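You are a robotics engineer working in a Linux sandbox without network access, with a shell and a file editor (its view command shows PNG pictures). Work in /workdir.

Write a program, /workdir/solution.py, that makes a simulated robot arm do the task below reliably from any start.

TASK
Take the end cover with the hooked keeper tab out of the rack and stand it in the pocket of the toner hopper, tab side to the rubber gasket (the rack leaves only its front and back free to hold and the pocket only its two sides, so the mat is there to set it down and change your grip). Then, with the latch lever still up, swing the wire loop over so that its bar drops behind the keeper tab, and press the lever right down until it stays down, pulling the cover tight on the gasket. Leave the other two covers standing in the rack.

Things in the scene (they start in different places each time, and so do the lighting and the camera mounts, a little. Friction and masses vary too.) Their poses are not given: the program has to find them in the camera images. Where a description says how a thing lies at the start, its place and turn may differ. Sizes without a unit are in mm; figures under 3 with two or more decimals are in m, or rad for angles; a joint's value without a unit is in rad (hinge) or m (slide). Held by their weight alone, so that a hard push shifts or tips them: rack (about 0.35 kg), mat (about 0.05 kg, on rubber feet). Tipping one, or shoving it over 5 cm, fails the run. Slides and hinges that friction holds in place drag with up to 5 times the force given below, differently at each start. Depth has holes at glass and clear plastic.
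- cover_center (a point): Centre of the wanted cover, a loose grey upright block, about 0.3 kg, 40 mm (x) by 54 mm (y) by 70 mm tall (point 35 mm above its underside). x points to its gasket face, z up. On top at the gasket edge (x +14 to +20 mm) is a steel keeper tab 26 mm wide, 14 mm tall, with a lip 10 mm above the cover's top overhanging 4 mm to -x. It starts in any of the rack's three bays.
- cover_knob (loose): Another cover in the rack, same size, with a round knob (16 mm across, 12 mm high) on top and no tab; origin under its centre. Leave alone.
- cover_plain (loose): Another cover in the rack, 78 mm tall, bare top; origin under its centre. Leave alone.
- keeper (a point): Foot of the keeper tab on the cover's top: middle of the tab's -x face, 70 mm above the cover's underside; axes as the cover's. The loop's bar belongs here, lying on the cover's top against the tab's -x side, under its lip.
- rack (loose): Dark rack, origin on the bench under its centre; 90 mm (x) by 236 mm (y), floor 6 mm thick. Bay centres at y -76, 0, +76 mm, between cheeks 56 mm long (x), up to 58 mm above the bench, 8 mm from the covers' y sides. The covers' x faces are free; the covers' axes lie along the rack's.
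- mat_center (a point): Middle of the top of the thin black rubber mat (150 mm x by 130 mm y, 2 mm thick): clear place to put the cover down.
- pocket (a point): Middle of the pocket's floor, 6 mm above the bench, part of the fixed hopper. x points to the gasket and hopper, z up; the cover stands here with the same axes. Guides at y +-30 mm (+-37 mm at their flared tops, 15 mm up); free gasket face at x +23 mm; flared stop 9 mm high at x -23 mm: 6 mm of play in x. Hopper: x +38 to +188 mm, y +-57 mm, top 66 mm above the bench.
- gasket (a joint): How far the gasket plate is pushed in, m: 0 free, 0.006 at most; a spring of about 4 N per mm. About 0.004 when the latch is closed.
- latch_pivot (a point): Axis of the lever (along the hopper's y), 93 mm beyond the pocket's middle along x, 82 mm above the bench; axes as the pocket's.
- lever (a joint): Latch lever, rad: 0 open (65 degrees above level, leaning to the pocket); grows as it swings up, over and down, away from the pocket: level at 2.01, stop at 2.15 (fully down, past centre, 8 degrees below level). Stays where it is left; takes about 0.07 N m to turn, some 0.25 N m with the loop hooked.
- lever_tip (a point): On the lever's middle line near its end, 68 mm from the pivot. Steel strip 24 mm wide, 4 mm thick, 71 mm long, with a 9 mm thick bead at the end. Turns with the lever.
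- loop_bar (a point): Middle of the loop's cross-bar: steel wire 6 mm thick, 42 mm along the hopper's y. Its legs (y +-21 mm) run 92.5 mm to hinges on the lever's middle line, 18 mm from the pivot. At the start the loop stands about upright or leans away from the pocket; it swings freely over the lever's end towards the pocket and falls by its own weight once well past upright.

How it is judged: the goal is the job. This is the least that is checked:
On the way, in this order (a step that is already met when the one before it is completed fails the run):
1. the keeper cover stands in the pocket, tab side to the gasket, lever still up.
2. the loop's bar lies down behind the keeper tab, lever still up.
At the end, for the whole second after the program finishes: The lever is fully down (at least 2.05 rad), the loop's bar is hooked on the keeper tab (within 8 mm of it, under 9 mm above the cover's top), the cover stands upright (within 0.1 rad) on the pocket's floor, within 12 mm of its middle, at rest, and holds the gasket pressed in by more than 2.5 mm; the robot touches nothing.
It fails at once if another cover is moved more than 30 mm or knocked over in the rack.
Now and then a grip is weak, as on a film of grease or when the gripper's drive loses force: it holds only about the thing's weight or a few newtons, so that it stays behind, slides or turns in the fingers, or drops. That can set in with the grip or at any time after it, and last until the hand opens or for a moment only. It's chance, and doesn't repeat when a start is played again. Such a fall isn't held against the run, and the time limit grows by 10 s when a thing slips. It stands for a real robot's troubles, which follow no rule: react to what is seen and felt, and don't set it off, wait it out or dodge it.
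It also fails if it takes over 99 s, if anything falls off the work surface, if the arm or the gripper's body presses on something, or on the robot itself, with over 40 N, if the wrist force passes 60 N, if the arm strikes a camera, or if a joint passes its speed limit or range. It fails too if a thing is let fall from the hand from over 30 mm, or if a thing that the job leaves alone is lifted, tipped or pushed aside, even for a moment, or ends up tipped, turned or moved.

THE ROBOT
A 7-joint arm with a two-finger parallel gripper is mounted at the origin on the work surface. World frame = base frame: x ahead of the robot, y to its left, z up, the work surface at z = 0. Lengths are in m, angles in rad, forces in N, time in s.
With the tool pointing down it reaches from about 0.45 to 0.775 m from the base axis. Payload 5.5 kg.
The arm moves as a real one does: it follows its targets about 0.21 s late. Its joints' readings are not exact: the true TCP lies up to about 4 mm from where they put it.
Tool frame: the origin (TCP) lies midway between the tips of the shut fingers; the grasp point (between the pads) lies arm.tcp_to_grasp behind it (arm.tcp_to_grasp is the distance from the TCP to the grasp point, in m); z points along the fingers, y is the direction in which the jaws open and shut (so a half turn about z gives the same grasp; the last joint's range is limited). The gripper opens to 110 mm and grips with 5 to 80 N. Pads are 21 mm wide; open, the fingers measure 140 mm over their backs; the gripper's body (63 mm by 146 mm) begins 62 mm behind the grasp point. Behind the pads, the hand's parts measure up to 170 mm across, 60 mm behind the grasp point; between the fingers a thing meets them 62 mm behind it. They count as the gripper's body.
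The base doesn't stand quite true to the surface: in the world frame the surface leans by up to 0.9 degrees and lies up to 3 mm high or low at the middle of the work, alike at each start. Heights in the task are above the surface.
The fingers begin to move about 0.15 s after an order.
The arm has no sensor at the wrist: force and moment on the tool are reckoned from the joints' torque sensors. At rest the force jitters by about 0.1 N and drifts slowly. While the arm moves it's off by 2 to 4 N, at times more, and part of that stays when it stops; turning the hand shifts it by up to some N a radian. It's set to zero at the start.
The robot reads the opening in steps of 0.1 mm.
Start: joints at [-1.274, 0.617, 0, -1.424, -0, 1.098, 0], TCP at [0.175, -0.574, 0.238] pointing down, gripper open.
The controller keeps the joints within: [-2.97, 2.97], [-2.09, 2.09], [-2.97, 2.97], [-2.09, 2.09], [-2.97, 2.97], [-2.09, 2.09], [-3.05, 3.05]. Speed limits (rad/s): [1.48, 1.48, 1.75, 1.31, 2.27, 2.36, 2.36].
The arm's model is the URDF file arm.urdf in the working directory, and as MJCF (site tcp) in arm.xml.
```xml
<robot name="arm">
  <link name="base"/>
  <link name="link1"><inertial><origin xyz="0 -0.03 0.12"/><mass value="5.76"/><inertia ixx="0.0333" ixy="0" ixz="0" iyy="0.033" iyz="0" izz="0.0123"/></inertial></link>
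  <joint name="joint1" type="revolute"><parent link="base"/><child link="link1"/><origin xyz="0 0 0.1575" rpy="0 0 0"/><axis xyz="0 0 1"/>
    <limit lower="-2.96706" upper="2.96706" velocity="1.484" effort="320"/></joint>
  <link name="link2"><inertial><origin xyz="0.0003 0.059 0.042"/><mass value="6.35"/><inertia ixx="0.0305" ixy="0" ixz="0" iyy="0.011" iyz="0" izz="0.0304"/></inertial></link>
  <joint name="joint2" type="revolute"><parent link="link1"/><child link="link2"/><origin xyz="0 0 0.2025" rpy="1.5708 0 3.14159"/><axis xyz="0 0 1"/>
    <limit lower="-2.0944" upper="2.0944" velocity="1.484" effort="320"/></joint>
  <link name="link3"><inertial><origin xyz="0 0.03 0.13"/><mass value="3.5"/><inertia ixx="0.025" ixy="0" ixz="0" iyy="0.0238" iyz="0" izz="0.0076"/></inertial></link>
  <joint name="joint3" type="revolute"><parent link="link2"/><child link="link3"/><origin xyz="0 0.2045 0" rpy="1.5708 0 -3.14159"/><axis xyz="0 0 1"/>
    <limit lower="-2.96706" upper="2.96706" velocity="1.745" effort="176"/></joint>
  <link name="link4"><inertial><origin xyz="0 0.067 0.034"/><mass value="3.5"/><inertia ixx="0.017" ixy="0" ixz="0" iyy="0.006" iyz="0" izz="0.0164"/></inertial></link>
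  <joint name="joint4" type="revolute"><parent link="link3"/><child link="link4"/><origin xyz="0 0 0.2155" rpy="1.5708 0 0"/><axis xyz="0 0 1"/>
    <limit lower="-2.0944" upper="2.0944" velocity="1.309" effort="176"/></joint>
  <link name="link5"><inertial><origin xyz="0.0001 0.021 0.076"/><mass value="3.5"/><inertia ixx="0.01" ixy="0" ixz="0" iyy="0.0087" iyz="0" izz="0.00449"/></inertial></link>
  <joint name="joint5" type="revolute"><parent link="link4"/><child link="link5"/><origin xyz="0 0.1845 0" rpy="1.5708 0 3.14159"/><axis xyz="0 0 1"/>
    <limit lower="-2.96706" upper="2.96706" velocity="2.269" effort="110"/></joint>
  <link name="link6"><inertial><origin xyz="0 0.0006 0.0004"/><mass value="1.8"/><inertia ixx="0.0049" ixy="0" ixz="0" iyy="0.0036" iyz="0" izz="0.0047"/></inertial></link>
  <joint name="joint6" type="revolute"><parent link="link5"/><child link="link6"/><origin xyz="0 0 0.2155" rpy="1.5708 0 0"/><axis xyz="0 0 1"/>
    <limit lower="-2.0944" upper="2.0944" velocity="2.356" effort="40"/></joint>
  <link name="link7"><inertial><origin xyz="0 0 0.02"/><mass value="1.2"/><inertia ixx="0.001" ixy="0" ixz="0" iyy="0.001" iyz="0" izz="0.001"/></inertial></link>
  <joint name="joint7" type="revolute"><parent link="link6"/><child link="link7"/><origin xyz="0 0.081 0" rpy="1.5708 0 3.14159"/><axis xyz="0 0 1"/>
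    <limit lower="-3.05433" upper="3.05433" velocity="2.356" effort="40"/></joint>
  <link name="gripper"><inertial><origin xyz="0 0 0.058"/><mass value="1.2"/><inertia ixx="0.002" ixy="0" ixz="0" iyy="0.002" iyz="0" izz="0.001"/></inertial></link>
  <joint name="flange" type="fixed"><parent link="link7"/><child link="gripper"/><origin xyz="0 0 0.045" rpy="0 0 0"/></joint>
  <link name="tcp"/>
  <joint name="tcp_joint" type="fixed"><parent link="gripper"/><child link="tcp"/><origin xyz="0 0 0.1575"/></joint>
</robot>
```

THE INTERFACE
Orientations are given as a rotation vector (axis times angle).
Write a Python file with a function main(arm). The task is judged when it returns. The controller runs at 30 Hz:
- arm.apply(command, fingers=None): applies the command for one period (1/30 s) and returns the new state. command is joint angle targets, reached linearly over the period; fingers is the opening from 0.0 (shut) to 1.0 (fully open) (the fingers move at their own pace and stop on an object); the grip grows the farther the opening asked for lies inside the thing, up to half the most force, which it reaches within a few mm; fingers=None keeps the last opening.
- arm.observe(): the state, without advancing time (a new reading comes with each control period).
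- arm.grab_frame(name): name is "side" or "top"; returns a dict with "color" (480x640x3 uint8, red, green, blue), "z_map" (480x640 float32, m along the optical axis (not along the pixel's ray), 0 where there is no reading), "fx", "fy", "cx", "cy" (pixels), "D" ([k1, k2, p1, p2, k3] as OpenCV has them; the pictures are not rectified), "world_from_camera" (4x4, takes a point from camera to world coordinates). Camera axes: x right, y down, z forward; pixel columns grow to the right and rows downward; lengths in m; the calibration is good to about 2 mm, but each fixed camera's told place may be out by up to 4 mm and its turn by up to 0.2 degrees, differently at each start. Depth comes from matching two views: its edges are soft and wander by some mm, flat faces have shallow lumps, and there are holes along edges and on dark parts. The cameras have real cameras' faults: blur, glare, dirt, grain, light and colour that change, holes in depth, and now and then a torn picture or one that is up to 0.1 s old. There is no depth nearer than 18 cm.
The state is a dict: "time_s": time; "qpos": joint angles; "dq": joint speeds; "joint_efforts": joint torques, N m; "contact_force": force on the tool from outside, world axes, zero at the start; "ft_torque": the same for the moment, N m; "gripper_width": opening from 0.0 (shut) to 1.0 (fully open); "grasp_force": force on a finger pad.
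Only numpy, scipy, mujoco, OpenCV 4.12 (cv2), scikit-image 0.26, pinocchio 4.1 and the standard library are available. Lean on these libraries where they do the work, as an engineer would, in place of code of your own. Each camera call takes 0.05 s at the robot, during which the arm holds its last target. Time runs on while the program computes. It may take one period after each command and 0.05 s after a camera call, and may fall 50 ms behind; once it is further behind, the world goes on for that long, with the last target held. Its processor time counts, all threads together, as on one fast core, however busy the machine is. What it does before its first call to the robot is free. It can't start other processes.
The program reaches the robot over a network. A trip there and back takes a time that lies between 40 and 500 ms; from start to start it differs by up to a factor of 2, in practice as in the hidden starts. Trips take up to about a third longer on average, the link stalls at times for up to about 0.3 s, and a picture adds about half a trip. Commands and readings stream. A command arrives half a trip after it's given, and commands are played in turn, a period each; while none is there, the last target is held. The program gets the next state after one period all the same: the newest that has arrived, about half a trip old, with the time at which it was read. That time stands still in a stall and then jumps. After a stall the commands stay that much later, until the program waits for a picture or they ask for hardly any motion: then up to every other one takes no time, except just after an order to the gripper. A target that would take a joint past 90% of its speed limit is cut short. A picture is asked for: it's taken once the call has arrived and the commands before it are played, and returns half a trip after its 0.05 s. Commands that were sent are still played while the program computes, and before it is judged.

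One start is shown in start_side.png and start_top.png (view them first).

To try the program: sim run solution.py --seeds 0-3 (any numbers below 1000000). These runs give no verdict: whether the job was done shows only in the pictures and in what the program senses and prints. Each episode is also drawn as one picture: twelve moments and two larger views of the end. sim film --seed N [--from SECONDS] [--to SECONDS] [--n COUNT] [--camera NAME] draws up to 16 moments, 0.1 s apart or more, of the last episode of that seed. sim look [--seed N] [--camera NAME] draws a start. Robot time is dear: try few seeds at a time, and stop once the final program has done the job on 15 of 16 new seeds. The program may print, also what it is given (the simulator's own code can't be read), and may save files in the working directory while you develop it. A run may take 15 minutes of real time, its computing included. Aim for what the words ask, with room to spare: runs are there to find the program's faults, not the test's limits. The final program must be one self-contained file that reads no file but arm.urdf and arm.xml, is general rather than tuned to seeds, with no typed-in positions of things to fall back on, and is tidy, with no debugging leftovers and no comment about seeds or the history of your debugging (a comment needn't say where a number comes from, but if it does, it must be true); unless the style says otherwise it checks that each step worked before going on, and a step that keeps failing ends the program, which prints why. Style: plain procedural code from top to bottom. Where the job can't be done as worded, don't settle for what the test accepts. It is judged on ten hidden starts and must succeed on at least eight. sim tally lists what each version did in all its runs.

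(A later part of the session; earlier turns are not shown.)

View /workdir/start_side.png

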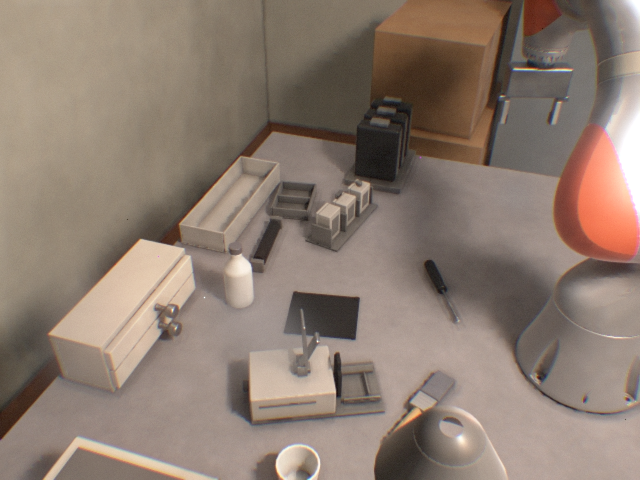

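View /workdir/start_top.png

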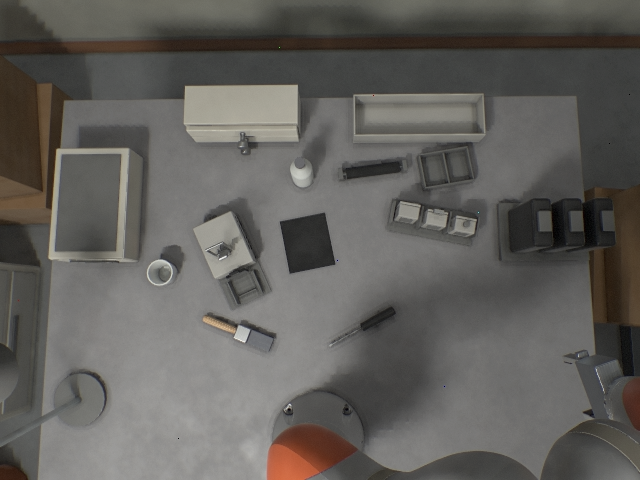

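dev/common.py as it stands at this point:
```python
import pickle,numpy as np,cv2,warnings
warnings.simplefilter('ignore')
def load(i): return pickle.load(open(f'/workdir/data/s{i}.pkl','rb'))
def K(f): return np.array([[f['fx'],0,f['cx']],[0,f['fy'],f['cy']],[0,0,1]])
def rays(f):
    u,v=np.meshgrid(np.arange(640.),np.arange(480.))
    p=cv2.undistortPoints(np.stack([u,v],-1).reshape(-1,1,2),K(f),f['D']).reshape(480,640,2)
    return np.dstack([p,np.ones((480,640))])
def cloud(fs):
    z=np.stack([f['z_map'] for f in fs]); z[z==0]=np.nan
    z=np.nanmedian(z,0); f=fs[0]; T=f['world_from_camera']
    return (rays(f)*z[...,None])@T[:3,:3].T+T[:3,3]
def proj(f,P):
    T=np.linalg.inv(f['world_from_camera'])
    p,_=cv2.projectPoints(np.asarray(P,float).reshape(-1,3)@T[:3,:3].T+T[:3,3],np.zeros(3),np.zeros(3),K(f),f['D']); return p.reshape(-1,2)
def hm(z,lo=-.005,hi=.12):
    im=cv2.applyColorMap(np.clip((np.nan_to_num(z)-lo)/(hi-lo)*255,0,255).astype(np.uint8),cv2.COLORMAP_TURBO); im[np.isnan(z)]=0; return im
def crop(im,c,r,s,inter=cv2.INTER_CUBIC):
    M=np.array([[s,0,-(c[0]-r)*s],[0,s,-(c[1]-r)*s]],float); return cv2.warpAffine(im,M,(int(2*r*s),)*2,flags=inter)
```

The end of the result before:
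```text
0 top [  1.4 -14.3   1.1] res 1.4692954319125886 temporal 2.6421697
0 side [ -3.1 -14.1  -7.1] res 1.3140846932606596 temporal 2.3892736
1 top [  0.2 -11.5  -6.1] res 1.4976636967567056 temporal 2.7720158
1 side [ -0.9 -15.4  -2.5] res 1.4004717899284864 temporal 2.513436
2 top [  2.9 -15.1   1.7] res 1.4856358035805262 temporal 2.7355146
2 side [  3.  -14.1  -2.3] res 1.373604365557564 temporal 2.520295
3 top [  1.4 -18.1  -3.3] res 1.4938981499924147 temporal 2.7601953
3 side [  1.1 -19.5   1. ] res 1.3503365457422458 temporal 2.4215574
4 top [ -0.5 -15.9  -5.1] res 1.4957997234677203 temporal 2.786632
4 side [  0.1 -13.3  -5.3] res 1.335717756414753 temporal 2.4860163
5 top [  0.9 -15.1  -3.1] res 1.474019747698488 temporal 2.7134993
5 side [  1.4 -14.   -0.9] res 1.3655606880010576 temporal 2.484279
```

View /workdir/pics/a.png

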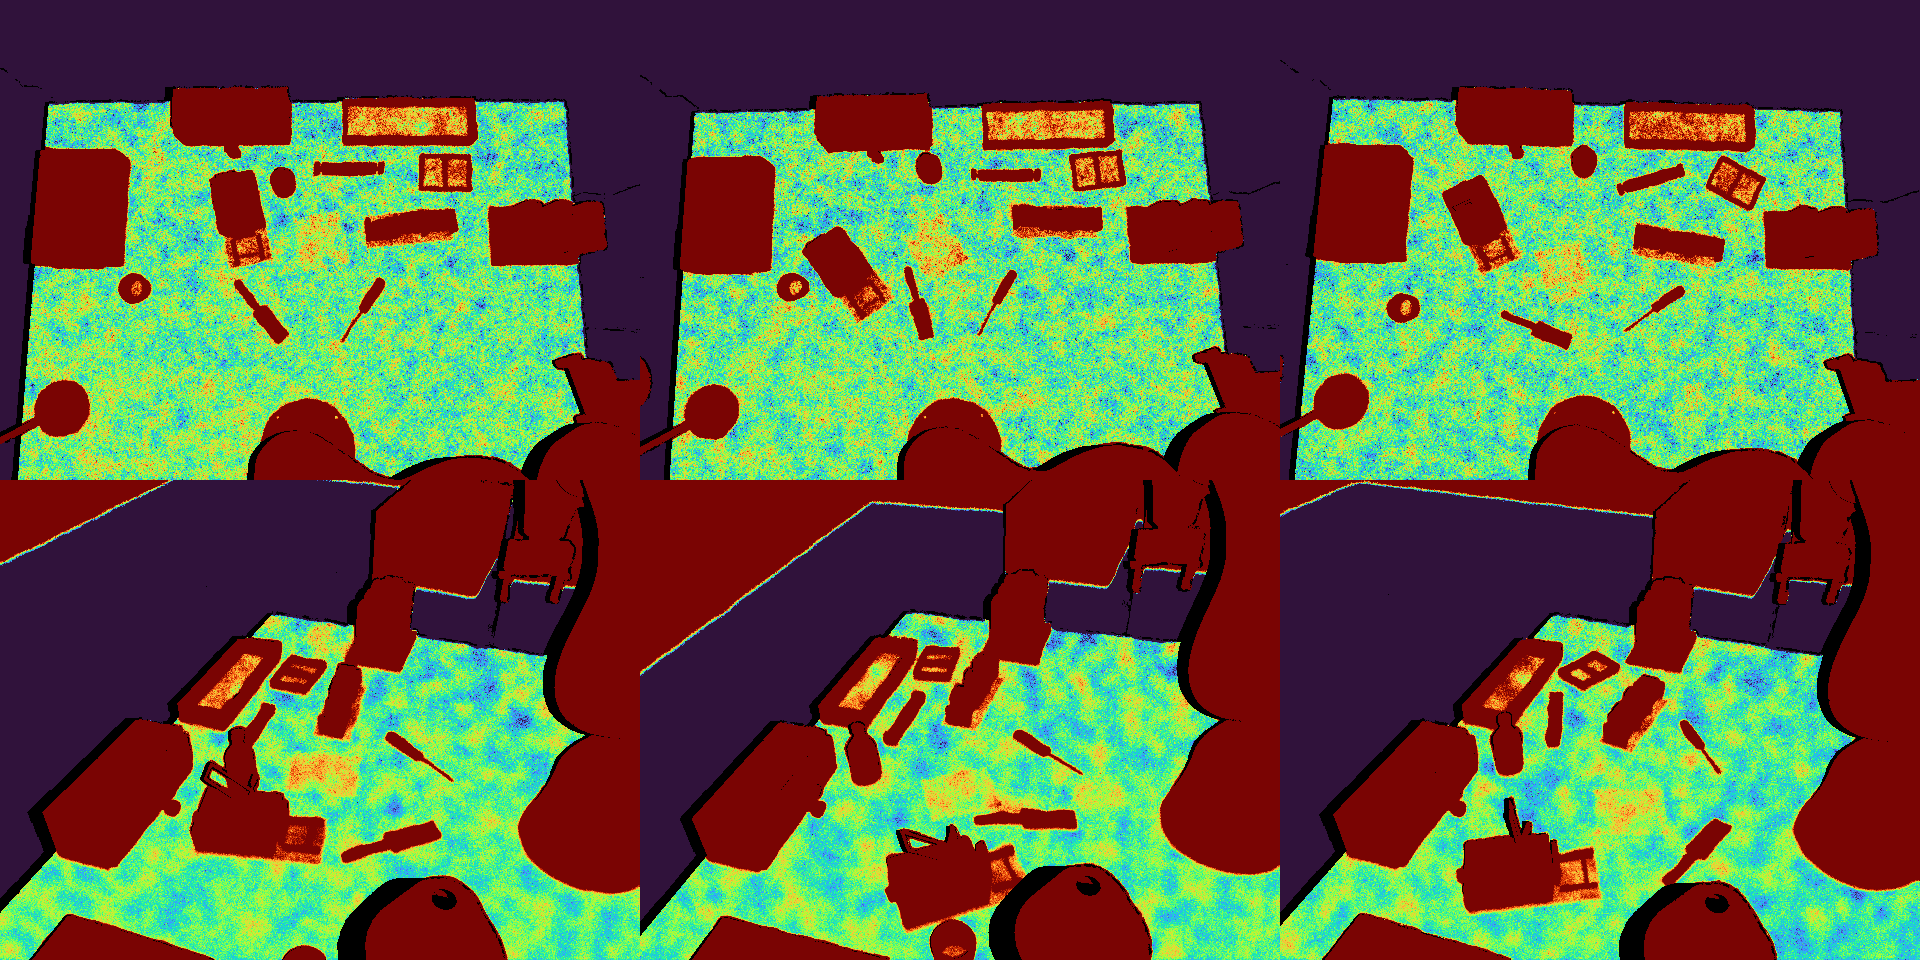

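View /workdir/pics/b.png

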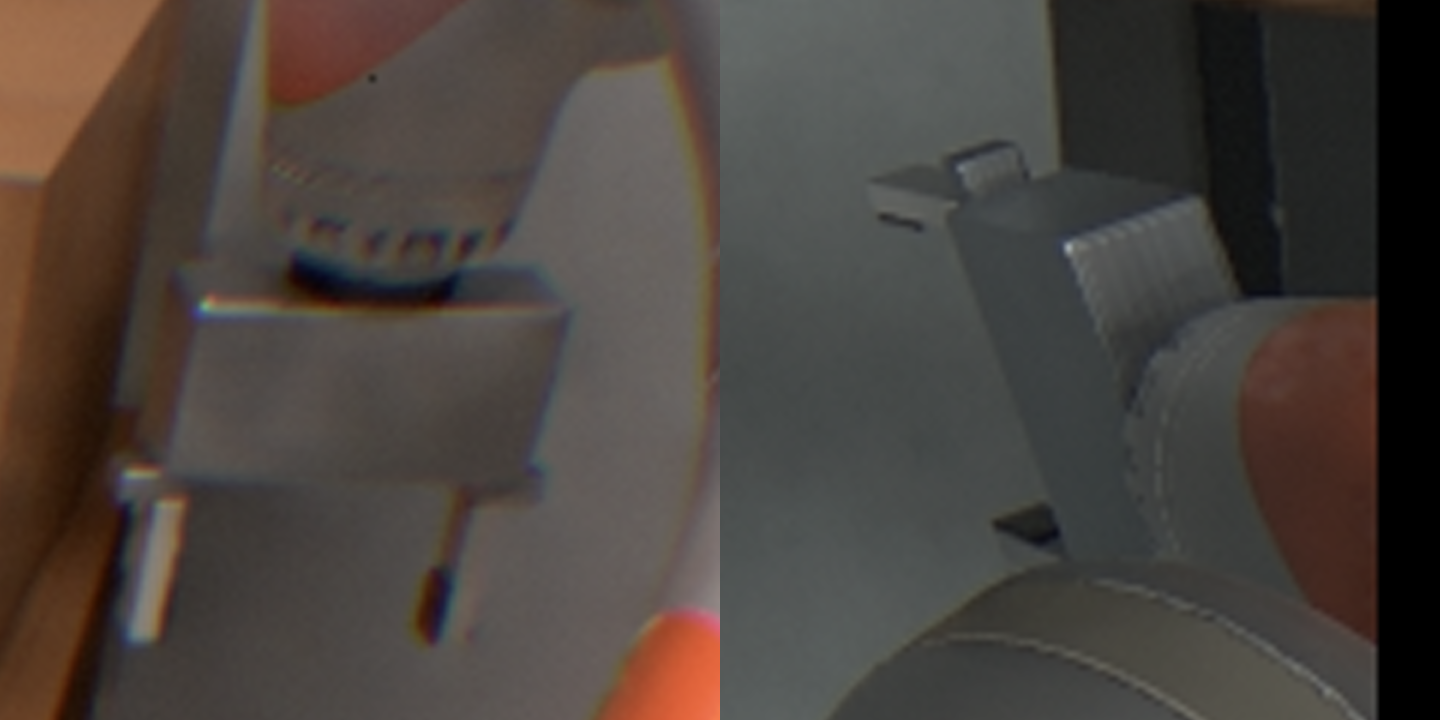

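```bash
cd /workdir/dev; cat > per.py <<'E'
import cv2
import mujoco
import numpy as np
from scipy import ndimage
from scipy.optimize import least_squares, minimize
from scipy.spatial.transform import Rotation

MM = 0.001
CELL = 2.5 * MM
MAP_ORIGIN = np.array([0.25, -0.60])
MAP_SHAPE = (280, 480)

HOPPER = [(38, 188, -57, 57, 66), (23, 33, -30, 30, 72), (-45, 38, -57, 57, 6), (-40, 20, 32, 40, 21), (-40, 20, -40, -32, 21)]
RACK = [(-45, 45, -118, 118, 6)] + [(-28, 28, y - 3, y + 3, 58) for y in (-114, -38, 38, 114)] + [(-20, 20, y - 27, y + 27, 78) for y in (-76, 0, 76)]

def rot2(a):
    return np.array([[np.cos(a), -np.sin(a)], [np.sin(a), np.cos(a)]])

def place(frame, local):
    local = np.array(local, float)
    local[..., :2] = local[..., :2] @ rot2(frame[2]).T + frame[:2]
    return local

def localise(frame, points):
    points = np.array(points, float)
    points[..., :2] = (points[..., :2] - frame[:2]) @ rot2(frame[2])
    return points

def make_view(frames):
    f = frames[0]
    K = np.array([[f['fx'], 0, f['cx']], [0, f['fy'], f['cy']], [0, 0, 1]])
    depth = np.median([g['z_map'] for g in frames], axis=0)
    grey = np.median([cv2.cvtColor(g['color'], cv2.COLOR_RGB2GRAY) for g in frames], axis=0)
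    rays = cv2.initInverseRectificationMap(K, f['D'], None, np.eye(3), (640, 480), cv2.CV_32FC1)
    pts = np.dstack([rays[0] * depth, rays[1] * depth, depth])
    return dict(K=K, D=f['D'], grey=grey.astype(np.float32), cam_points=pts[depth > 0], pose=f['world_from_camera'].copy())

def points_of(view):
    return view['cam_points'] @ view['pose'][:3, :3].T + view['pose'][:3, 3]

def project(view, points):
    cam = (points - view['pose'][:3, 3]) @ view['pose'][:3, :3]
    return cv2.projectPoints(cam, np.zeros(3), np.zeros(3), view['K'], view['D'])[0][:, 0]

def bench_plane(view):
    p = points_of(view)[::7]
    p = p[(p[:, 0] > 0.25) & (p[:, 0] < 0.85) & (abs(p[:, 1]) < 0.5) & (abs(p[:, 2]) < 0.025)]
    A = np.c_[p[:, :2], np.ones(len(p))]
    keep = np.ones(len(p), bool)
    for band in (8 * MM, 4 * MM, 3 * MM, 3 * MM):
        plane = np.linalg.lstsq(A[keep], p[keep, 2], rcond=None)[0]
        keep = abs(A @ plane - p[:, 2]) < band
    return plane

def levelling(plane):
    T = np.eye(4)
    T[:3, :3] = Rotation.from_rotvec([-plane[1], plane[0], 0]).as_matrix()
    T[2, 3] = -plane[2]
    return T

def level(view, bench_from_world):
    view['pose'] = bench_from_world @ view['pose']
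    view['pose'][:3, :3] = levelling(bench_plane(view))[:3, :3] @ view['pose'][:3, :3]
    view['pose'][2, 3] -= bench_plane(view) @ [0.6, 0, 1]

def to_cell(xy):
    return np.round((np.asarray(xy) - MAP_ORIGIN) / CELL).astype(int)

def height_map(view):
    p = points_of(view)
    ij = to_cell(p[:, :2])
    ok = np.all((ij >= 0) & (ij < MAP_SHAPE), axis=1)
    H = np.full(MAP_SHAPE, -1.0, np.float32)
    np.maximum.at(H, tuple(ij[ok].T), p[ok, 2])
    hole = H < -0.5
    H[hole] = cv2.dilate(H, np.ones((3, 3)))[hole]
    return np.maximum(H, 0)

def draw(blocks, yaw, half):
    g = np.arange(-half, half + 1) * CELL / MM
    xy = np.stack(np.meshgrid(g, g, indexing='ij'), -1) @ rot2(yaw)
    T = np.zeros(xy.shape[:2], np.float32)
    for x0, x1, y0, y1, h in blocks:
        T = np.maximum(T, np.float32(h * MM) * ((xy[..., 0] >= x0) & (xy[..., 0] <= x1) & (xy[..., 1] >= y0) & (xy[..., 1] <= y1)))
    return T

def match(H, blocks, turn):
    """"""
    reach = max(np.hypot(max(-b[0], b[1]), max(-b[2], b[3])) for b in blocks)
    half = int((reach + 15) * MM / CELL)
    H = np.minimum(H, 0.09)
    Hp = np.pad(H, half)
    best = (np.inf, None)
    for yaw in np.arange(0, turn, np.radians(5)):
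        T = draw(blocks, yaw, half)
        mask = cv2.dilate((T > 0).astype(np.float32), np.ones((7, 7)))
        cost = cv2.matchTemplate(Hp, T, cv2.TM_SQDIFF, mask=mask) / mask.sum()
        ij = np.unravel_index(cost.argmin(), cost.shape)
        if cost[ij] < best[0]:
            best = (cost[ij], np.r_[MAP_ORIGIN + CELL * np.array(ij), yaw])
    return best[1], np.sqrt(best[0])

def outline(x0, x1, y0, y1, z):
    pts, normals = [], []
    for y in np.arange(y0 + 4, y1 - 3, 3.0):
        pts += [(x0, y, z), (x1, y, z)]; normals += [(-1, 0, 0), (1, 0, 0)]
    for x in np.arange(x0 + 4, x1 - 3, 3.0):
        pts += [(x, y0, z), (x, y1, z)]; normals += [(0, -1, 0), (0, 1, 0)]
    return np.array(pts) * MM, np.array(normals, float)

def fit_outline(view, frame, rect, span=5*MM):
    pts, normals = outline(*rect)
    probe = np.vstack([pts - 2 * MM * normals, pts + 2 * MM * normals])
    centre = np.r_[pts[:, :2].mean(0), 0]
    grey = np.log(cv2.GaussianBlur(view['grey'], (0, 0), 0.6) + 10)
    size = np.ptp(pts, axis=0).max() / 2
    def moved(d):
        yaw = frame[2] + d[2] * MM / size
        return np.r_[place(frame, centre[:2] + d[:2] * MM) - rot2(yaw) @ centre[:2], yaw]
    def cost(d):
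        uv = project(view, place(moved(d), probe))
        inner, outer = ndimage.map_coordinates(grey, uv.T[::-1], order=1, mode='nearest').reshape(2, -1)
        return -np.mean(np.tanh((inner - outer) / 0.3))
    starts = [np.array([a, b, c]) for a in (-3., 0, 3) for b in (-3., 0, 3) for c in (-2., 0, 2)]
    d = min(starts, key=cost)
    r = minimize(cost, d, method='Nelder-Mead', options=dict(initial_simplex=d + np.vstack([np.zeros(3), 1.5 * np.eye(3)]), xatol=0.1, fatol=1e-4))
    return moved(r.x), -r.fun
E
cat > t1.py <<'E'
from common import load,hm,crop
from per import *
import time
rows=[]
for i in range(6):
    fr=load(i); t=time.process_time()
    top=make_view(fr['top'][:3]); side=make_view(fr['side'][:3])
    B=levelling((bench_plane(top)+bench_plane(side))/2); level(top,B); level(side,B)
    H=height_map(top); t1=time.process_time()
    hp,c=match(H,HOPPER,2*np.pi); rk,c2=match(H,RACK,np.pi); t2=time.process_time()
    a,sa=fit_outline(top,hp,(38,188,-57,57,66)); b,sb=fit_outline(side,a,(38,188,-57,57,66))
    print(i,'t',t1-t,t2-t1,time.process_time()-t2,'\n hop',hp.round(4),c,a.round(4),sa,b.round(4),sb,np.hypot(*a[:2]),'\n rack',rk.round(4),c2)
    row=[]
    for v,f in((top,a),(side,b)):
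        uv=project(v,place(f,outline(38,188,-57,57,66)[0])); c=uv.mean(0); r=40 if v is top else 53.33
        s=160/r
        im=cv2.cvtColor(crop(v['grey'].astype(np.uint8),c,r,s*1.0),cv2.COLOR_GRAY2BGR)
        for p in uv: cv2.circle(im,tuple(np.round((p-c+r)*s).astype(int)),1,(0,0,255),-1)
        row.append(cv2.resize(im,(320,320)))
    rows.append(np.vstack(row))
cv2.imwrite('../pics/a.png',np.hstack(rows))
cv2.imwrite('../pics/b.png',cv2.resize(hm(H,0,.15),None,fx=3,fy=3,interpolation=0))
E
python t1.py
```

View /workdir/pics/a.png

View /workdir/pics/b.png

```text
0 t 0.46194852 1.3409938099999998 0.018190600000000057 
 hop [0.525  0.17   0.1745] 0.017381877 [0.5255 0.1658 0.2072] 0.5721239447593689 [0.5251 0.1665 0.2088] 0.5233071446418762 0.5509920712206201 
 rack [ 0.5775 -0.275   0.1745] 0.0232391
1 t 0.4151679399999999 1.3260726799999998 0.017624510000000093 
 hop [0.3925 0.245  0.6109] 0.017066512 [0.3929 0.2415 0.6286] 0.7291930317878723 [0.3966 0.2409 0.6299] 0.5918517112731934 0.46116984750189366 
 rack [ 0.5925 -0.29    3.0543] 0.024281895
2 t 0.40346921999999985 1.445124249 0.02039933000000005 
 hop [0.5125 0.2625 0.4363] 0.018185433 [0.5155 0.2574 0.4774] 0.7045937776565552 [0.5165 0.2645 0.47  ] 0.5990771055221558 0.5761900903508198 
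 rack [ 0.54   -0.2475  3.0543] 0.022026137
3 t 0.3994659700000005 1.49083157 0.020429379999999497 
 hop [0.4975 0.0825 0.3491] 0.018144099 [0.4975 0.0777 0.3852] 0.6499952673912048 [0.4974 0.083  0.3927] 0.5393595099449158 0.5035559674178745 
 rack [ 0.505  -0.345   0.1745] 0.021677447
4 t 0.43142918999999935 1.5962637189999995 0.021754330000000266 
 hop [0.4175 0.3075 0.1745] 0.01881186 [0.4162 0.3006 0.2309] 0.6343735456466675 [0.4143 0.3016 0.233 ] 0.6132911443710327 0.5134556799852196 
 rack [ 0.49   -0.2275  2.9671] 0.020907467
5 t 0.439662049999999 1.4748205100000007 0.020142950000000326 
 hop [0.51   0.2275 0.3491] 0.018107325 [0.5081 0.2294 0.3246] 0.6461057662963867 [0.5078 0.2312 0.331 ] 0.40191522240638733 0.5575128388355935 
 rack [ 0.5275 -0.245   2.8798] 0.022080682
```

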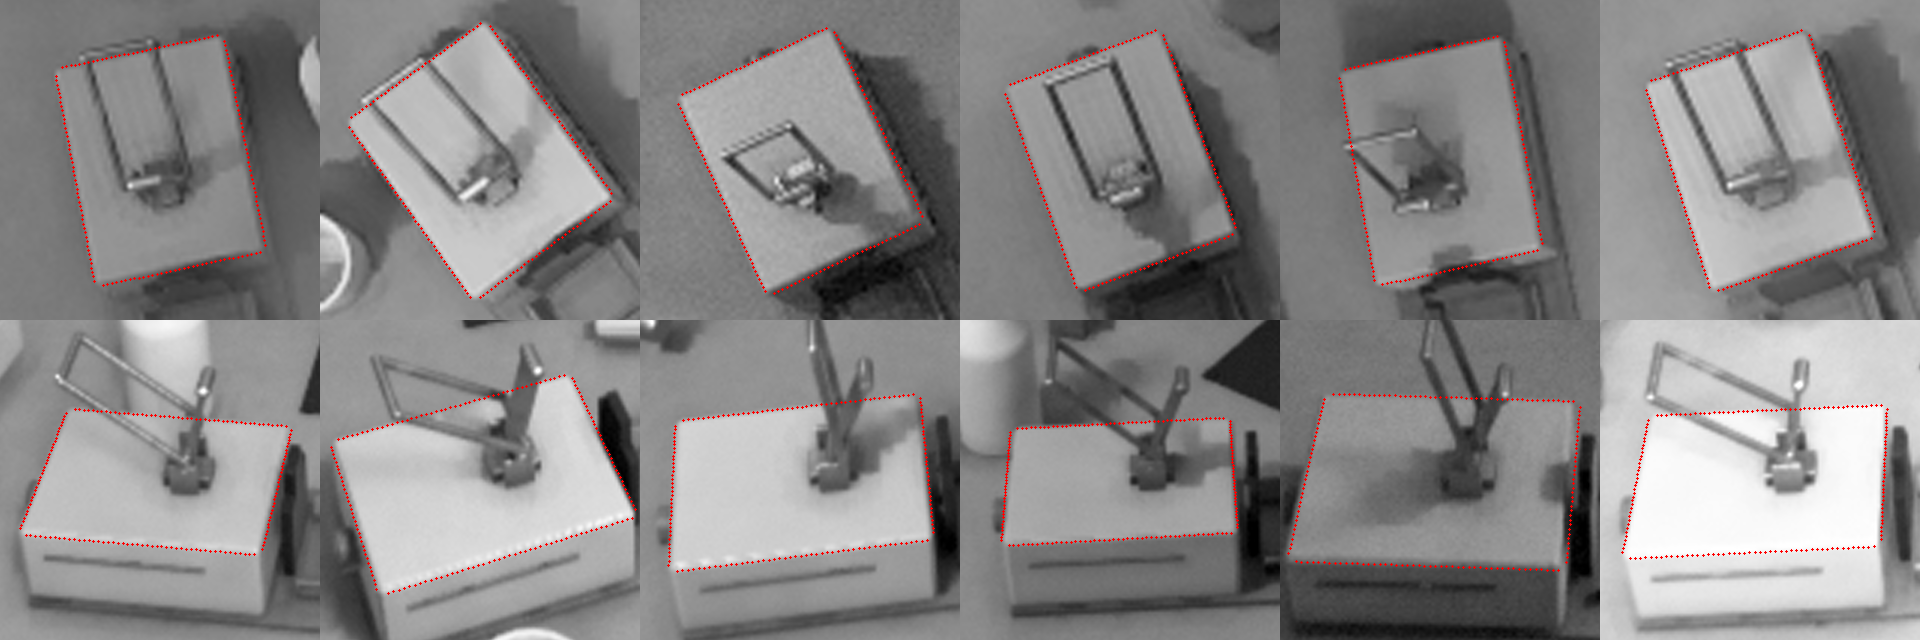

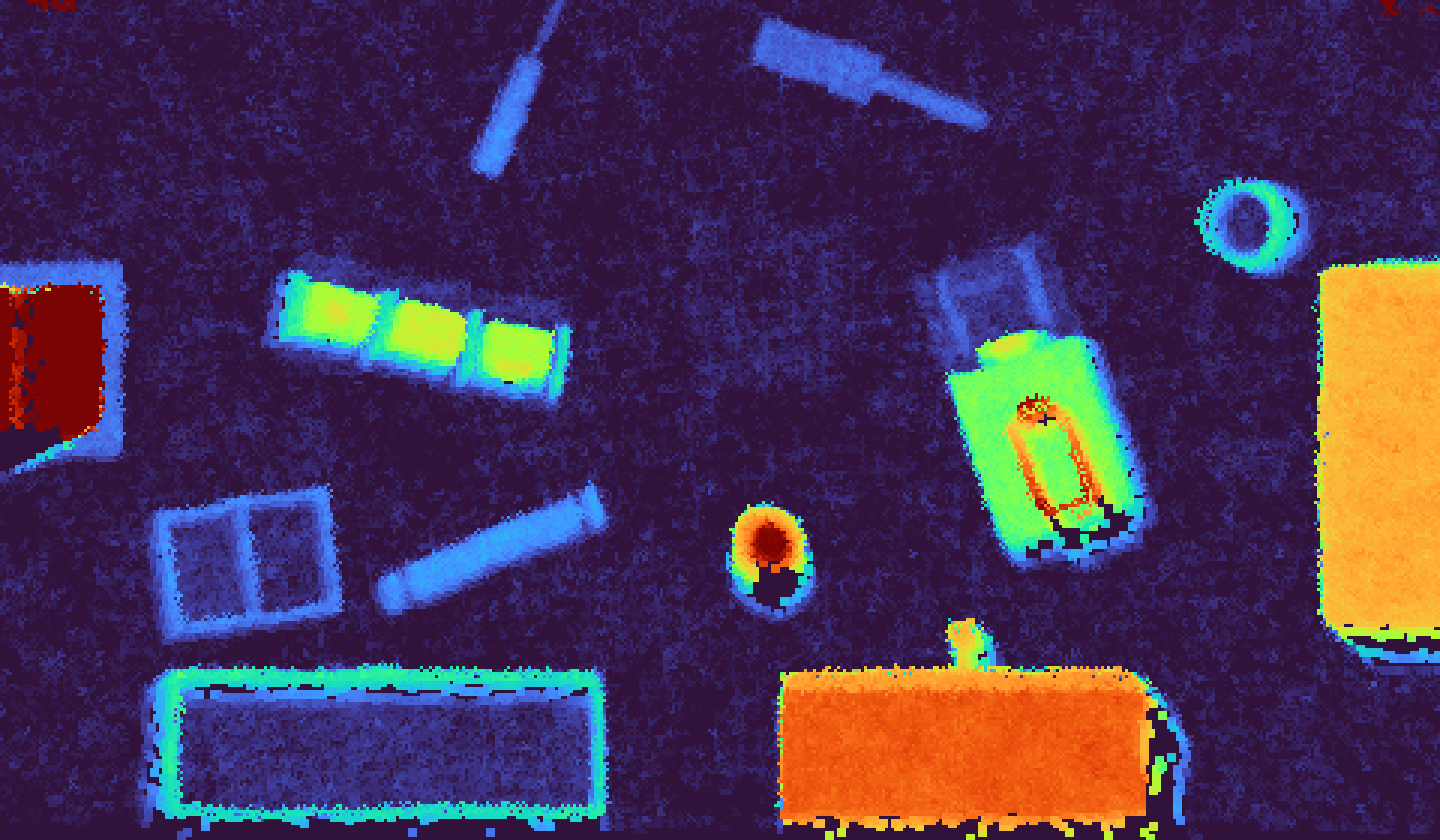

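```bash
cd /workdir/dev; cat > rob.py <<'E'

# ---------------------------------------------------------------- arm
from types import SimpleNamespace
DT = 1 / 30
MODEL = mujoco.MjModel.from_xml_path('arm.xml')
DATA = mujoco.MjData(MODEL)
SPEED_LIMIT = np.array([1.48, 1.48, 1.75, 1.31, 2.27, 2.36, 2.36])
FREE = [0, 1, 3, 4, 5, 6]

def tool_axes(pose):
    return Rotation.from_euler('ZY', pose[..., 3:5]).as_matrix() * [1, -1, -1]

def forward(bot, q):
    DATA.qpos[:] = q
    mujoco.mj_kinematics(MODEL, DATA)
    axes = DATA.site_xmat[0].reshape(3, 3)
    point = DATA.site_xpos[0] - bot.arm.tcp_to_grasp * axes[:, 2]
    return bot.bench[:3, :3] @ point + bot.bench[:3, 3], bot.bench[:3, :3] @ axes

def inverse(bot, pose, q):
    q, goal, J = q.copy(), tool_axes(pose), np.zeros((6, 7))
    for _ in range(40):
        point, axes = forward(bot, q)
        error = np.r_[pose[:3] - point, cv2.Rodrigues(goal @ axes.T)[0].ravel()]
        if abs(error).max() < 2e-5:
            break
        mujoco.mj_comPos(MODEL, DATA)
        mujoco.mj_jacSite(MODEL, DATA, J[:3], J[3:], 0)
        q[FREE] += np.clip(np.linalg.solve(J[:, FREE], error), -0.3, 0.3)
    return q

def step(bot, q=None, fingers=None):
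    if q is not None: bot.q = q
    bot.state = bot.arm.apply(bot.q, fingers)
    return bot.state

def wait(bot, t, fingers=None):
    for _ in range(round(t / DT)): step(bot, None, fingers)

def line(a, b, n=24):
    s = np.linspace(0, 1, n)
    poses = a + s[:, None] * (b - a)
    r = np.interp(s, [0, 1], [np.hypot(*a[:2]), np.hypot(*b[:2])])
    az = np.interp(s, [0, 1], [np.arctan2(a[1], a[0]), np.arctan2(b[1], b[0])])
    poses[:, :2] = np.c_[r * np.cos(az), r * np.sin(az)]
    return poses

def follow(bot, poses, speed):
    from scipy.interpolate import CubicSpline
    qs = [bot.q]
    for p in poses[1:]: qs.append(inverse(bot, p, qs[-1]))
    qs = np.array(qs)
    dt = np.maximum(np.linalg.norm(np.diff(poses[:, :3], axis=0), axis=1) / speed, (abs(np.diff(qs, axis=0)) / (0.4 * SPEED_LIMIT)).max(1)) + 1e-6
    t = np.r_[0, np.cumsum(dt)]
    s = np.linspace(0, 1, int((t[-1] + 0.3) / DT) + 1)[1:]
    for q in CubicSpline(t, qs)(t[-1] * s * s * (3 - 2 * s)): step(bot, q)
    bot.pose = poses[-1].copy()

def move(bot, goal, speed=0.25):
    follow(bot, line(bot.pose, np.array(goal, float)), speed)

def feel(bot, travel, speed, limit):
    wait(bot, 0.6)
    rest = bot.state['contact_force'].copy()
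    d = np.array(travel) / np.linalg.norm(travel)
    for p in line(bot.pose, bot.pose + np.r_[travel, 0, 0], int(np.linalg.norm(travel) / speed / DT) + 2):
        bot.pose = p
        push = step(bot, inverse(bot, p, bot.q))['contact_force'] - rest
        if -push @ d > limit:
            at = forward(bot, bot.state['qpos'])[0]
            return at
    return None

def near(yaw, xy, period=np.pi):
    az = np.arctan2(xy[1], xy[0]) + np.pi
    return yaw + period * np.round((az - yaw) / period)
E
cat > log.py <<'E'

import pickle as _pk, time as _tm, traceback as _tb
_main = main
class _Arm:
    def __init__(s, a): s.a=a; s.tcp_to_grasp=a.tcp_to_grasp; s.log=[]; s.frames=[]; s.notes=[]
    def observe(s): return s.a.observe()
    def apply(s, q, fingers=None):
        st=s.a.apply(q, fingers); s.log.append((np.array(q), fingers, st)); return st
    def grab_frame(s, n):
        f=s.a.grab_frame(n); s.frames.append((n, len(s.log), s.a.observe(), f)); return f
def main(arm):
    a=_Arm(arm)
    try: _main(a)
    except Exception: print(_tb.format_exc())
    finally:
        tag='%d'%(abs(a.frames[0][3]['world_from_camera'][0,3])*1e6)
        print('LOG',tag)
        _pk.dump(dict(log=a.log,frames=a.frames,notes=a.notes),open('/workdir/data/r_%s.pkl'%tag,'wb'))
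E
cat > t2.py <<'E'
from common import load,hm,crop
exec(open('per.py').read()); import os; os.chdir('..'); exec(open('dev/rob.py').read())
bot=SimpleNamespace(arm=SimpleNamespace(tcp_to_grasp=.0125),bench=np.eye(4))
q=np.array([-1.274, 0.617, 0, -1.424, -0, 1.098, 0]);print(forward(bot,q))
for r in(.4,.42,.45,.6,.75,.78,.8):
  for z in (.04,.2,.28): print(r,z,inverse(bot,np.array([r,0,z,np.pi,0]),q*[0,1,1,1,1,1,1]).round(2))
def rack_covers(top,rk):
    P=points_of(top); L=localise(rk,P); L=L[(abs(L[:,0])<.05)&(abs(L[:,1])<.13)]/MM
    out=[]
    for y in(-76,0,76):
        b=L[(abs(L[:,1]-y)<24)&(L[:,2]>68)]
        h=np.median(b[:,2]); f0=np.r_[place(rk,np.array([b[:,0].mean(),y])*MM),rk[2]]
        f,s=fit_outline(top,f0,(-20,20,-27,27,76 if h<80 else 84))
        c=localise(f,P)/MM; c=c[(abs(c[:,0])<25)&(abs(c[:,1])<10)&(c[:,2]>60)]
        mid=np.mean(c[(abs(c[:,0])<5)&(abs(c[:,1])<7),2])
        sc=[np.percentile(c[(sg*c[:,0]>10),2],75)-mid for sg in(1,-1)]
        print('  ',y,round(h,1),(localise(rk,f[:2])/MM).round(1),round(f[2]-rk[2],3),round(f[2],3),round(s,2),np.round(sc,1),(localise(f0,f[:2])/MM).round(1))
        out.append(f)
    return out
rows=[]
for i in range(6):
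    fr=load(i)
    top=make_view(fr['top'][:3]); side=make_view(fr['side'][:3])
    B=levelling((bench_plane(top)+bench_plane(side))/2); level(top,B); level(side,B)
    H=height_map(top); rk,c2=match(H,RACK,np.pi); print(i,rk)
    o=rack_covers(top,rk)
    uv=np.vstack([project(top,place(f,outline(-20,20,-27,27,77)[0])) for f in o]); c=uv.mean(0); r=53;s=6
    im=cv2.cvtColor(crop(top['grey'].astype(np.uint8),c,r,s*1.0),cv2.COLOR_GRAY2BGR)
    for p in uv: cv2.circle(im,tuple(np.round((p-c+r)*s).astype(int)),1,(0,0,255),-1)
    rows.append(im[150:-150])
cv2.imwrite('pics/a.png',np.vstack([np.hstack(rows[:3]),np.hstack(rows[3:])]))
E
python t2.py
```

View /workdir/pics/a.png

```text
(array([ 0.17556203, -0.57405406,  0.25033149]), array([[-2.92456775e-01,  9.56278442e-01,  7.59352365e-04],
       [ 9.56275236e-01,  2.92457761e-01, -2.47618114e-03],
       [-2.58999713e-03,  1.97391162e-06, -9.99996646e-01]]))
0.4 0.04 [-0.    0.68  0.   -2.12 -0.    0.35  0.  ]
0.4 0.2 [-0.    0.3   0.   -2.08 -0.    0.76  0.  ]
0.4 0.28 [-0.    0.16  0.   -2.   -0.    0.98  0.  ]
0.42 0.04 [-0.    0.7   0.   -2.06 -0.    0.38  0.  ]
0.42 0.2 [-0.    0.34  0.   -2.03 -0.    0.78  0.  ]
0.42 0.28 [-0.    0.21  0.   -1.95 -0.    0.99  0.  ]
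0.45 0.04 [-0.    0.73  0.   -1.97 -0.    0.44  0.  ]
0.45 0.2 [-0.    0.39  0.   -1.94 -0.    0.81  0.  ]
0.45 0.28 [-0.    0.27  0.   -1.86 -0.    1.01  0.  ]
0.6 0.04 [ 0.    0.93  0.   -1.49 -0.    0.72  0.  ]
0.6 0.2 [ 0.    0.68  0.   -1.46 -0.    1.    0.  ]
0.6 0.28 [ 0.    0.59  0.   -1.39 -0.    1.16  0.  ]
0.75 0.04 [ 0.    1.24  0.   -0.82  0.    1.08  0.  ]
0.75 0.2 [ 0.    1.04  0.   -0.78  0.    1.32  0.  ]
0.75 0.28 [ 0.    0.99  0.   -0.67  0.    1.47  0.  ]
0.78 0.04 [ 0.    1.33  0.   -0.62  0.    1.19  0.  ]
0.78 0.2 [ 0.    1.16  0.   -0.56  0.    1.42  0.  ]
0.78 0.28 [ 0.    1.13  0.   -0.41  0.    1.6   0.  ]
0.8 0.04 [ 0.    1.42  0.   -0.43  0.    1.29  0.  ]
0.8 0.2 [ 0.    1.26  0.   -0.35  0.    1.53  0.  ]
0.8 0.28 [0.   1.43 0.   0.18 0.   1.9  0.  ]
0 [ 0.5775     -0.275       0.17453293]
   -76 76.0 [ -4.5 -73.8] -0.07 0.104 0.86 [-10.   -9.8] [1.7 2.2]
   0 83.4 [1.7 2. ] -0.084 0.091 0.83 [-1.2 -0.4] [2. 2.]
   76 75.6 [-1.6 77.8] -0.081 0.094 0.8 [12.7  1.7] [1.4 1.8]
1 [ 0.5925     -0.29        3.05432619]
   -76 75.3 [  1.5 -77.6] 0.057 3.112 0.83 [-8.7 -9.3] [-0.7 -1.6]
   0 75.7 [ 4.5 -1.8] 0.075 3.13 0.77 [-1.4  9.4] [-0.9 -1.8]
   76 82.9 [-0.3 74. ] 0.031 3.085 0.81 [-0.8 -0.4] [-0.8 -2. ]
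2 [ 0.54       -0.2475      3.05432619]
   -76 81.4 [ -0.8 -78.6] -0.06 2.994 0.86 [0.8 2.5] [-1.7 -2.6]
   0 75.0 [ 2.5 -3.1] -0.039 3.015 0.75 [ 0.3 10.3] [-1.1 -3.1]
   76 74.9 [ 4.7 72.7] -0.061 2.994 0.84 [-7.4 -5.7] [-1.5 -3.3]
3 [ 0.505      -0.345       0.17453293]
   -76 74.7 [ -1.  -74.6] -0.053 0.122 0.77 [11.9 -0.1] [1.5 1.4]
   0 83.5 [0.9 1.2] -0.077 0.097 0.84 [-1.5 -1. ] [1.1 1.2]
   76 76.6 [-0.8 77.6] -0.078 0.097 0.84 [-6.2 -9.5] [0.3 1.6]
4 [ 0.49       -0.2275      2.96705973]
   -76 75.3 [  4.9 -78.8] 0.023 2.99 0.76 [-7.6 -6.7] [-1.5 -2.8]
   0 76.0 [-1.1 -1.9] 0.032 2.999 0.77 [ 1.5 14.5] [-0.1 -1.9]
   76 83.4 [ 4.4 73.7] 0.029 2.996 0.84 [ 1.7 -2.1] [-1.4 -2.3]
5 [ 0.5275     -0.245       2.87979327]
   -76 77.0 [  6.5 -77.6] 0.059 2.939 0.79 [ 1.4 10.9] [-0.5 -1.6]
   0 82.9 [ 4.8 -1. ] 0.063 2.942 0.84 [-0.1  1. ] [-0.7 -1. ]
   76 76.5 [ 0.1 74.5] 0.055 2.935 0.83 [-9.9 -9.3] [-1.  -1.5]
```

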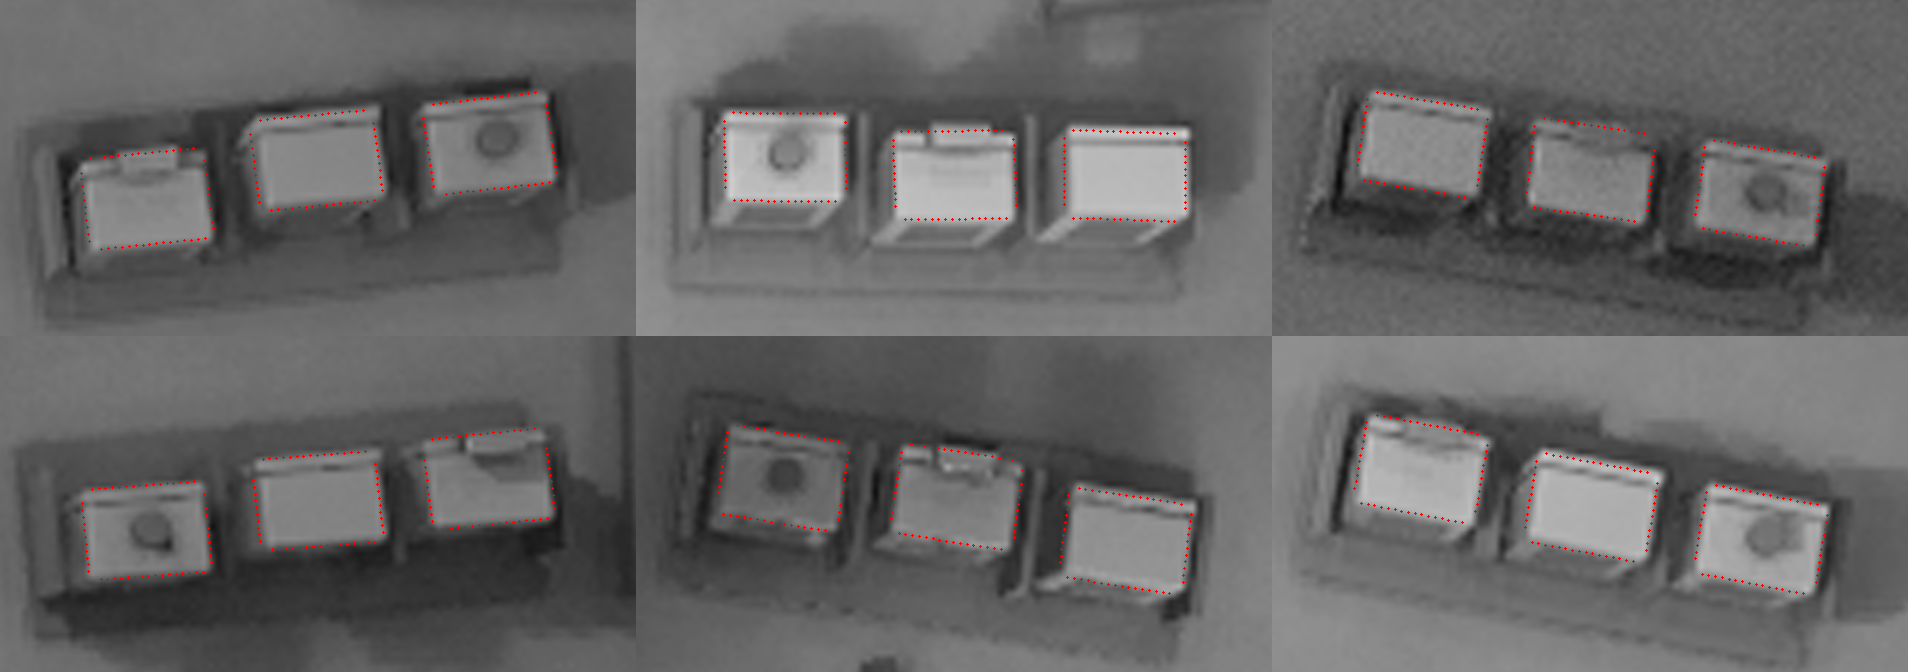

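```bash
cd /workdir/dev; cat > m1.py <<'E'

def look(bot, name, n=3):
    v = make_view([bot.arm.grab_frame(name) for _ in range(n)])
    if bot.bench is not None: level(v, bot.bench)
    return v

def find_mat(top, H):
    ij = np.stack(np.meshgrid(*map(np.arange, MAP_SHAPE), indexing='ij'), -1)[::2, ::2]
    P = np.c_[(MAP_ORIGIN + ij * CELL).reshape(-1, 2), np.zeros(ij.size // 2)]
    g = ndimage.map_coordinates(top['grey'], project(top, P).T[::-1], order=1, mode='nearest').reshape(ij.shape[:2]).astype(np.uint8)
    dark = np.clip(1 - g / (cv2.medianBlur(g, 61) + 1.0), 0, 0.45) * (H[::2, ::2] < 0.01)
    dark = cv2.resize(dark.astype(np.float32), MAP_SHAPE[::-1])
    return match(dark * 0.2, [(-75, 75, -65, 65, 90)], np.pi)

def main(arm):
    bot = SimpleNamespace(arm=arm, bench=None, state=arm.observe())
    bot.q = bot.state['qpos'].copy()
    top, side = look(bot, 'top'), look(bot, 'side')
    bot.bench = levelling((bench_plane(top) + bench_plane(side)) / 2)
    level(top, bot.bench); level(side, bot.bench)
    H = height_map(top)
    hp = fit_outline(top, match(H, HOPPER, 2 * np.pi)[0], (38, 188, -57, 57, 66))[0]
    hs = fit_outline(side, hp, (38, 188, -57, 57, 66))[0]
    off = (hs - hp) / 2
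    rk = match(H, RACK, np.pi)[0]
    mat, c = find_mat(top, H); print('mat', mat, c)
    P = points_of(top); L = localise(rk, P); L = L[(abs(L[:, 0]) < .05) & (abs(L[:, 1]) < .13)] / MM
    cands = []
    for y in (-76, 0, 76):
        b = L[(abs(L[:, 1] - y) < 24) & (L[:, 2] > 68)]
        f, s = fit_outline(top, np.r_[place(rk, np.array([b[:, 0].mean(), y]) * MM), rk[2]], (-20, 20, -27, 27, 76 if np.median(b[:, 2]) < 80 else 84))
        c = localise(f, P) / MM; c = c[(abs(c[:, 0]) < 25) & (abs(c[:, 1]) < 10) & (c[:, 2] > 60)]
        mid = np.mean(c[(abs(c[:, 0]) < 5) & (abs(c[:, 1]) < 7), 2])
        for sg in (1, -1): cands.append((np.percentile(c[sg * c[:, 0] > 10, 2], 75) - mid, f + [0, 0, np.pi * (sg < 0)]))
    cov = max(cands, key=lambda c: c[0])[1]
    cov[:2] += off[:2]; hop = hp + off
    arm.notes.append(dict(hp=hp, hs=hs, cov=cov, bench=bot.bench, mat=mat))
    print('hop', hp, hs, 'cov', cov)
    def note(s): print(s, len(arm.log), round(bot.state['time_s'], 1), bot.state['contact_force'].round(1), round(bot.state['gripper_width'] * 110, 1), round(bot.state['grasp_force'], 1))
    p, ax = forward(bot, bot.q)
    bot.pose = np.r_[p, near(np.arctan2(ax[1, 0], ax[0, 0]), p, 2 * np.pi), 0]
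    G = 0.042
    # hand pictures
    for xy, dy in ((cov[:2], 0.8), (mat[:2], 0.8), (hop[:2], 0.8), (hop[:2], -0.6)):
        move(bot, np.r_[xy, 0.23, np.pi + dy, 0], 0.5); wait(bot, 0.6)
        look(bot, 'side', 2); look(bot, 'top', 1)
    note('hand')
    yaw = cov[2] + np.pi / 2; yaw = np.mod(yaw, 2 * np.pi)
    move(bot, np.r_[cov[:2], 0.2, yaw, 0], 0.5)
    move(bot, np.r_[cov[:2], 0.006 + G, yaw, 0], 0.15); wait(bot, 0.4, 0.6); note('down')
    wait(bot, 1.2, 0.0); note('grip')
    move(bot, bot.pose + [0, 0, 0.1, 0, 0], 0.15); note('lift')
    yaw = np.pi + hop[2]
    move(bot, np.r_[mat[:2], 0.15, yaw, 0])
    move(bot, np.r_[mat[:2], G + 0.012, yaw, 0], 0.15); note('over mat')
    at = feel(bot, [0, 0, -0.025], 0.008, 6); note('touch'); print(at, bot.pose)
    wait(bot, 0.6); note('held')
    move(bot, np.r_[at, bot.pose[3:]]); wait(bot, 1.0, 1.0); note('open')
    cyaw = yaw - np.pi / 2
    move(bot, bot.pose + [0, 0, 0.17, 0, 0]); 
    move(bot, np.r_[0.42, -0.38, 0.25, np.pi, 0], 0.5); wait(bot, 0.4)
    look(bot, 'top'); look(bot, 'side')
    move(bot, np.r_[mat[:2], 0.2, cyaw, 0], 0.5)
    move(bot, np.r_[at, cyaw, 0], 0.15); wait(bot, 0.4, 0.7); wait(bot, 1.0, 0.0); note('grip2')
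    move(bot, bot.pose + [0, 0, 0.05, 0, 0], 0.15)
    yaw = hop[2] + np.pi * 0
    yaw = hop[2]
    cyaw0 = bot.pose[3]
    move(bot, np.r_[place(hop, [-0.025, -0.08]), at[2] + 0.05, yaw, 0])
    move(bot, np.r_[place(hop, [-0.012, 0]), at[2] + 0.035, yaw, 0], 0.1); wait(bot, 0.4); note('hover')
    look(bot, 'side')
    u = np.r_[np.cos(hop[2]), np.sin(hop[2]), 0]
    a2 = feel(bot, u * 0.025, 0.008, 6); note('gasket'); print(localise(hop, a2), localise(hop, bot.pose[:3]))
    wait(bot, 0.6); note('held')
    move(bot, np.r_[a2 - u * 0.003, bot.pose[3:]])
    a3 = feel(bot, [0, 0, -0.045], 0.01, 6); note('floor'); print(localise(hop, a3), at)
    move(bot, np.r_[a3, bot.pose[3:]]); wait(bot, 1.0, 0.8); note('open')
    move(bot, bot.pose + [0, 0, 0.19, 0, 0]); wait(bot, 0.5, 0.0)
    look(bot, 'side')
E
cat per.py rob.py m1.py log.py > ../dev/x.py; cd ..; time sim run dev/x.py --seeds 0-1
```

```text
seed 0: stopped at 23.52 s: the force at the wrist passed 60 N (23.52 s, 2.45 s of it while the program computed)
  peaks (forces smoothed over 0.04 s; joint_speed as a share of its limit): {'wrist_N': 62.1, 'joint_speed': 0.5}
  printed:
    mat [ 0.54       -0.035       0.17453293] 0.018772695
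    hop [0.52525392 0.16578997 0.20740149] [0.52513642 0.16647426 0.20934523] cov [ 0.56222334 -0.19836374  0.09565882]
    hand 230 12.4 [-6.5 -0.  -0.9] 110.0 0.0
    down 322 16.1 [ 0.3  0.6 -0.4] 73.5 0.0
    grip 358 17.3 [-0.   1.2  0.8] 39.7 39.9
    lift 387 18.3 [ 2.9 -0.5 -4.1] 39.7 39.9
    over mat 468 21.0 [-9.6 -4.3 -2.8] 39.7 39.9
    touch 538 23.3 [-15.3  -3.6  18.4] 39.7 39.9
    [ 0.53994057 -0.03497343  0.04416444] [ 0.54       -0.035       0.04043617  3.34996601  0.        ]
    LOG 364172
seed 1: stopped at 24.69 s: the force at the wrist passed 60 N (24.69 s, 2.31 s of it while the program computed)
  peaks (forces smoothed over 0.04 s; joint_speed as a share of its limit): {'wrist_N': 60.55, 'joint_speed': 0.51}
  printed:
    mat [0.525      0.05       0.52359878] 0.011888799
    hop [0.39292706 0.24143699 0.62811632] [0.39624027 0.24079927 0.628717  ] cov [ 0.58993051 -0.28815725  6.26728077]
    hand 244 12.8 [2.  4.8 1.6] 110.0 0.0
    down 354 17.2 [-1.2  1.3  1.2] 76.7 0.0
    grip 390 18.4 [-1.6  1.7  2.1] 39.7 39.9
    lift 419 19.3 [-1.  -0.9 -3.9] 39.7 39.9
    over mat 508 22.3 [ 0.6  8.8 -2.6] 39.7 39.9
    touch 574 24.5 [-3.5 11.3 11.9] 39.7 39.9
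    [0.52491538 0.05001892 0.04379586] [0.525      0.05       0.0415     3.77000931 0.        ]
    LOG 349128
seed 0 drawn, picture: /workdir/pics/film_8_0.png
seed 1 drawn, picture: /workdir/pics/film_8_1.png
2 run

real	0m32.337s
user	0m0.040s
sys	0m0.005s
```

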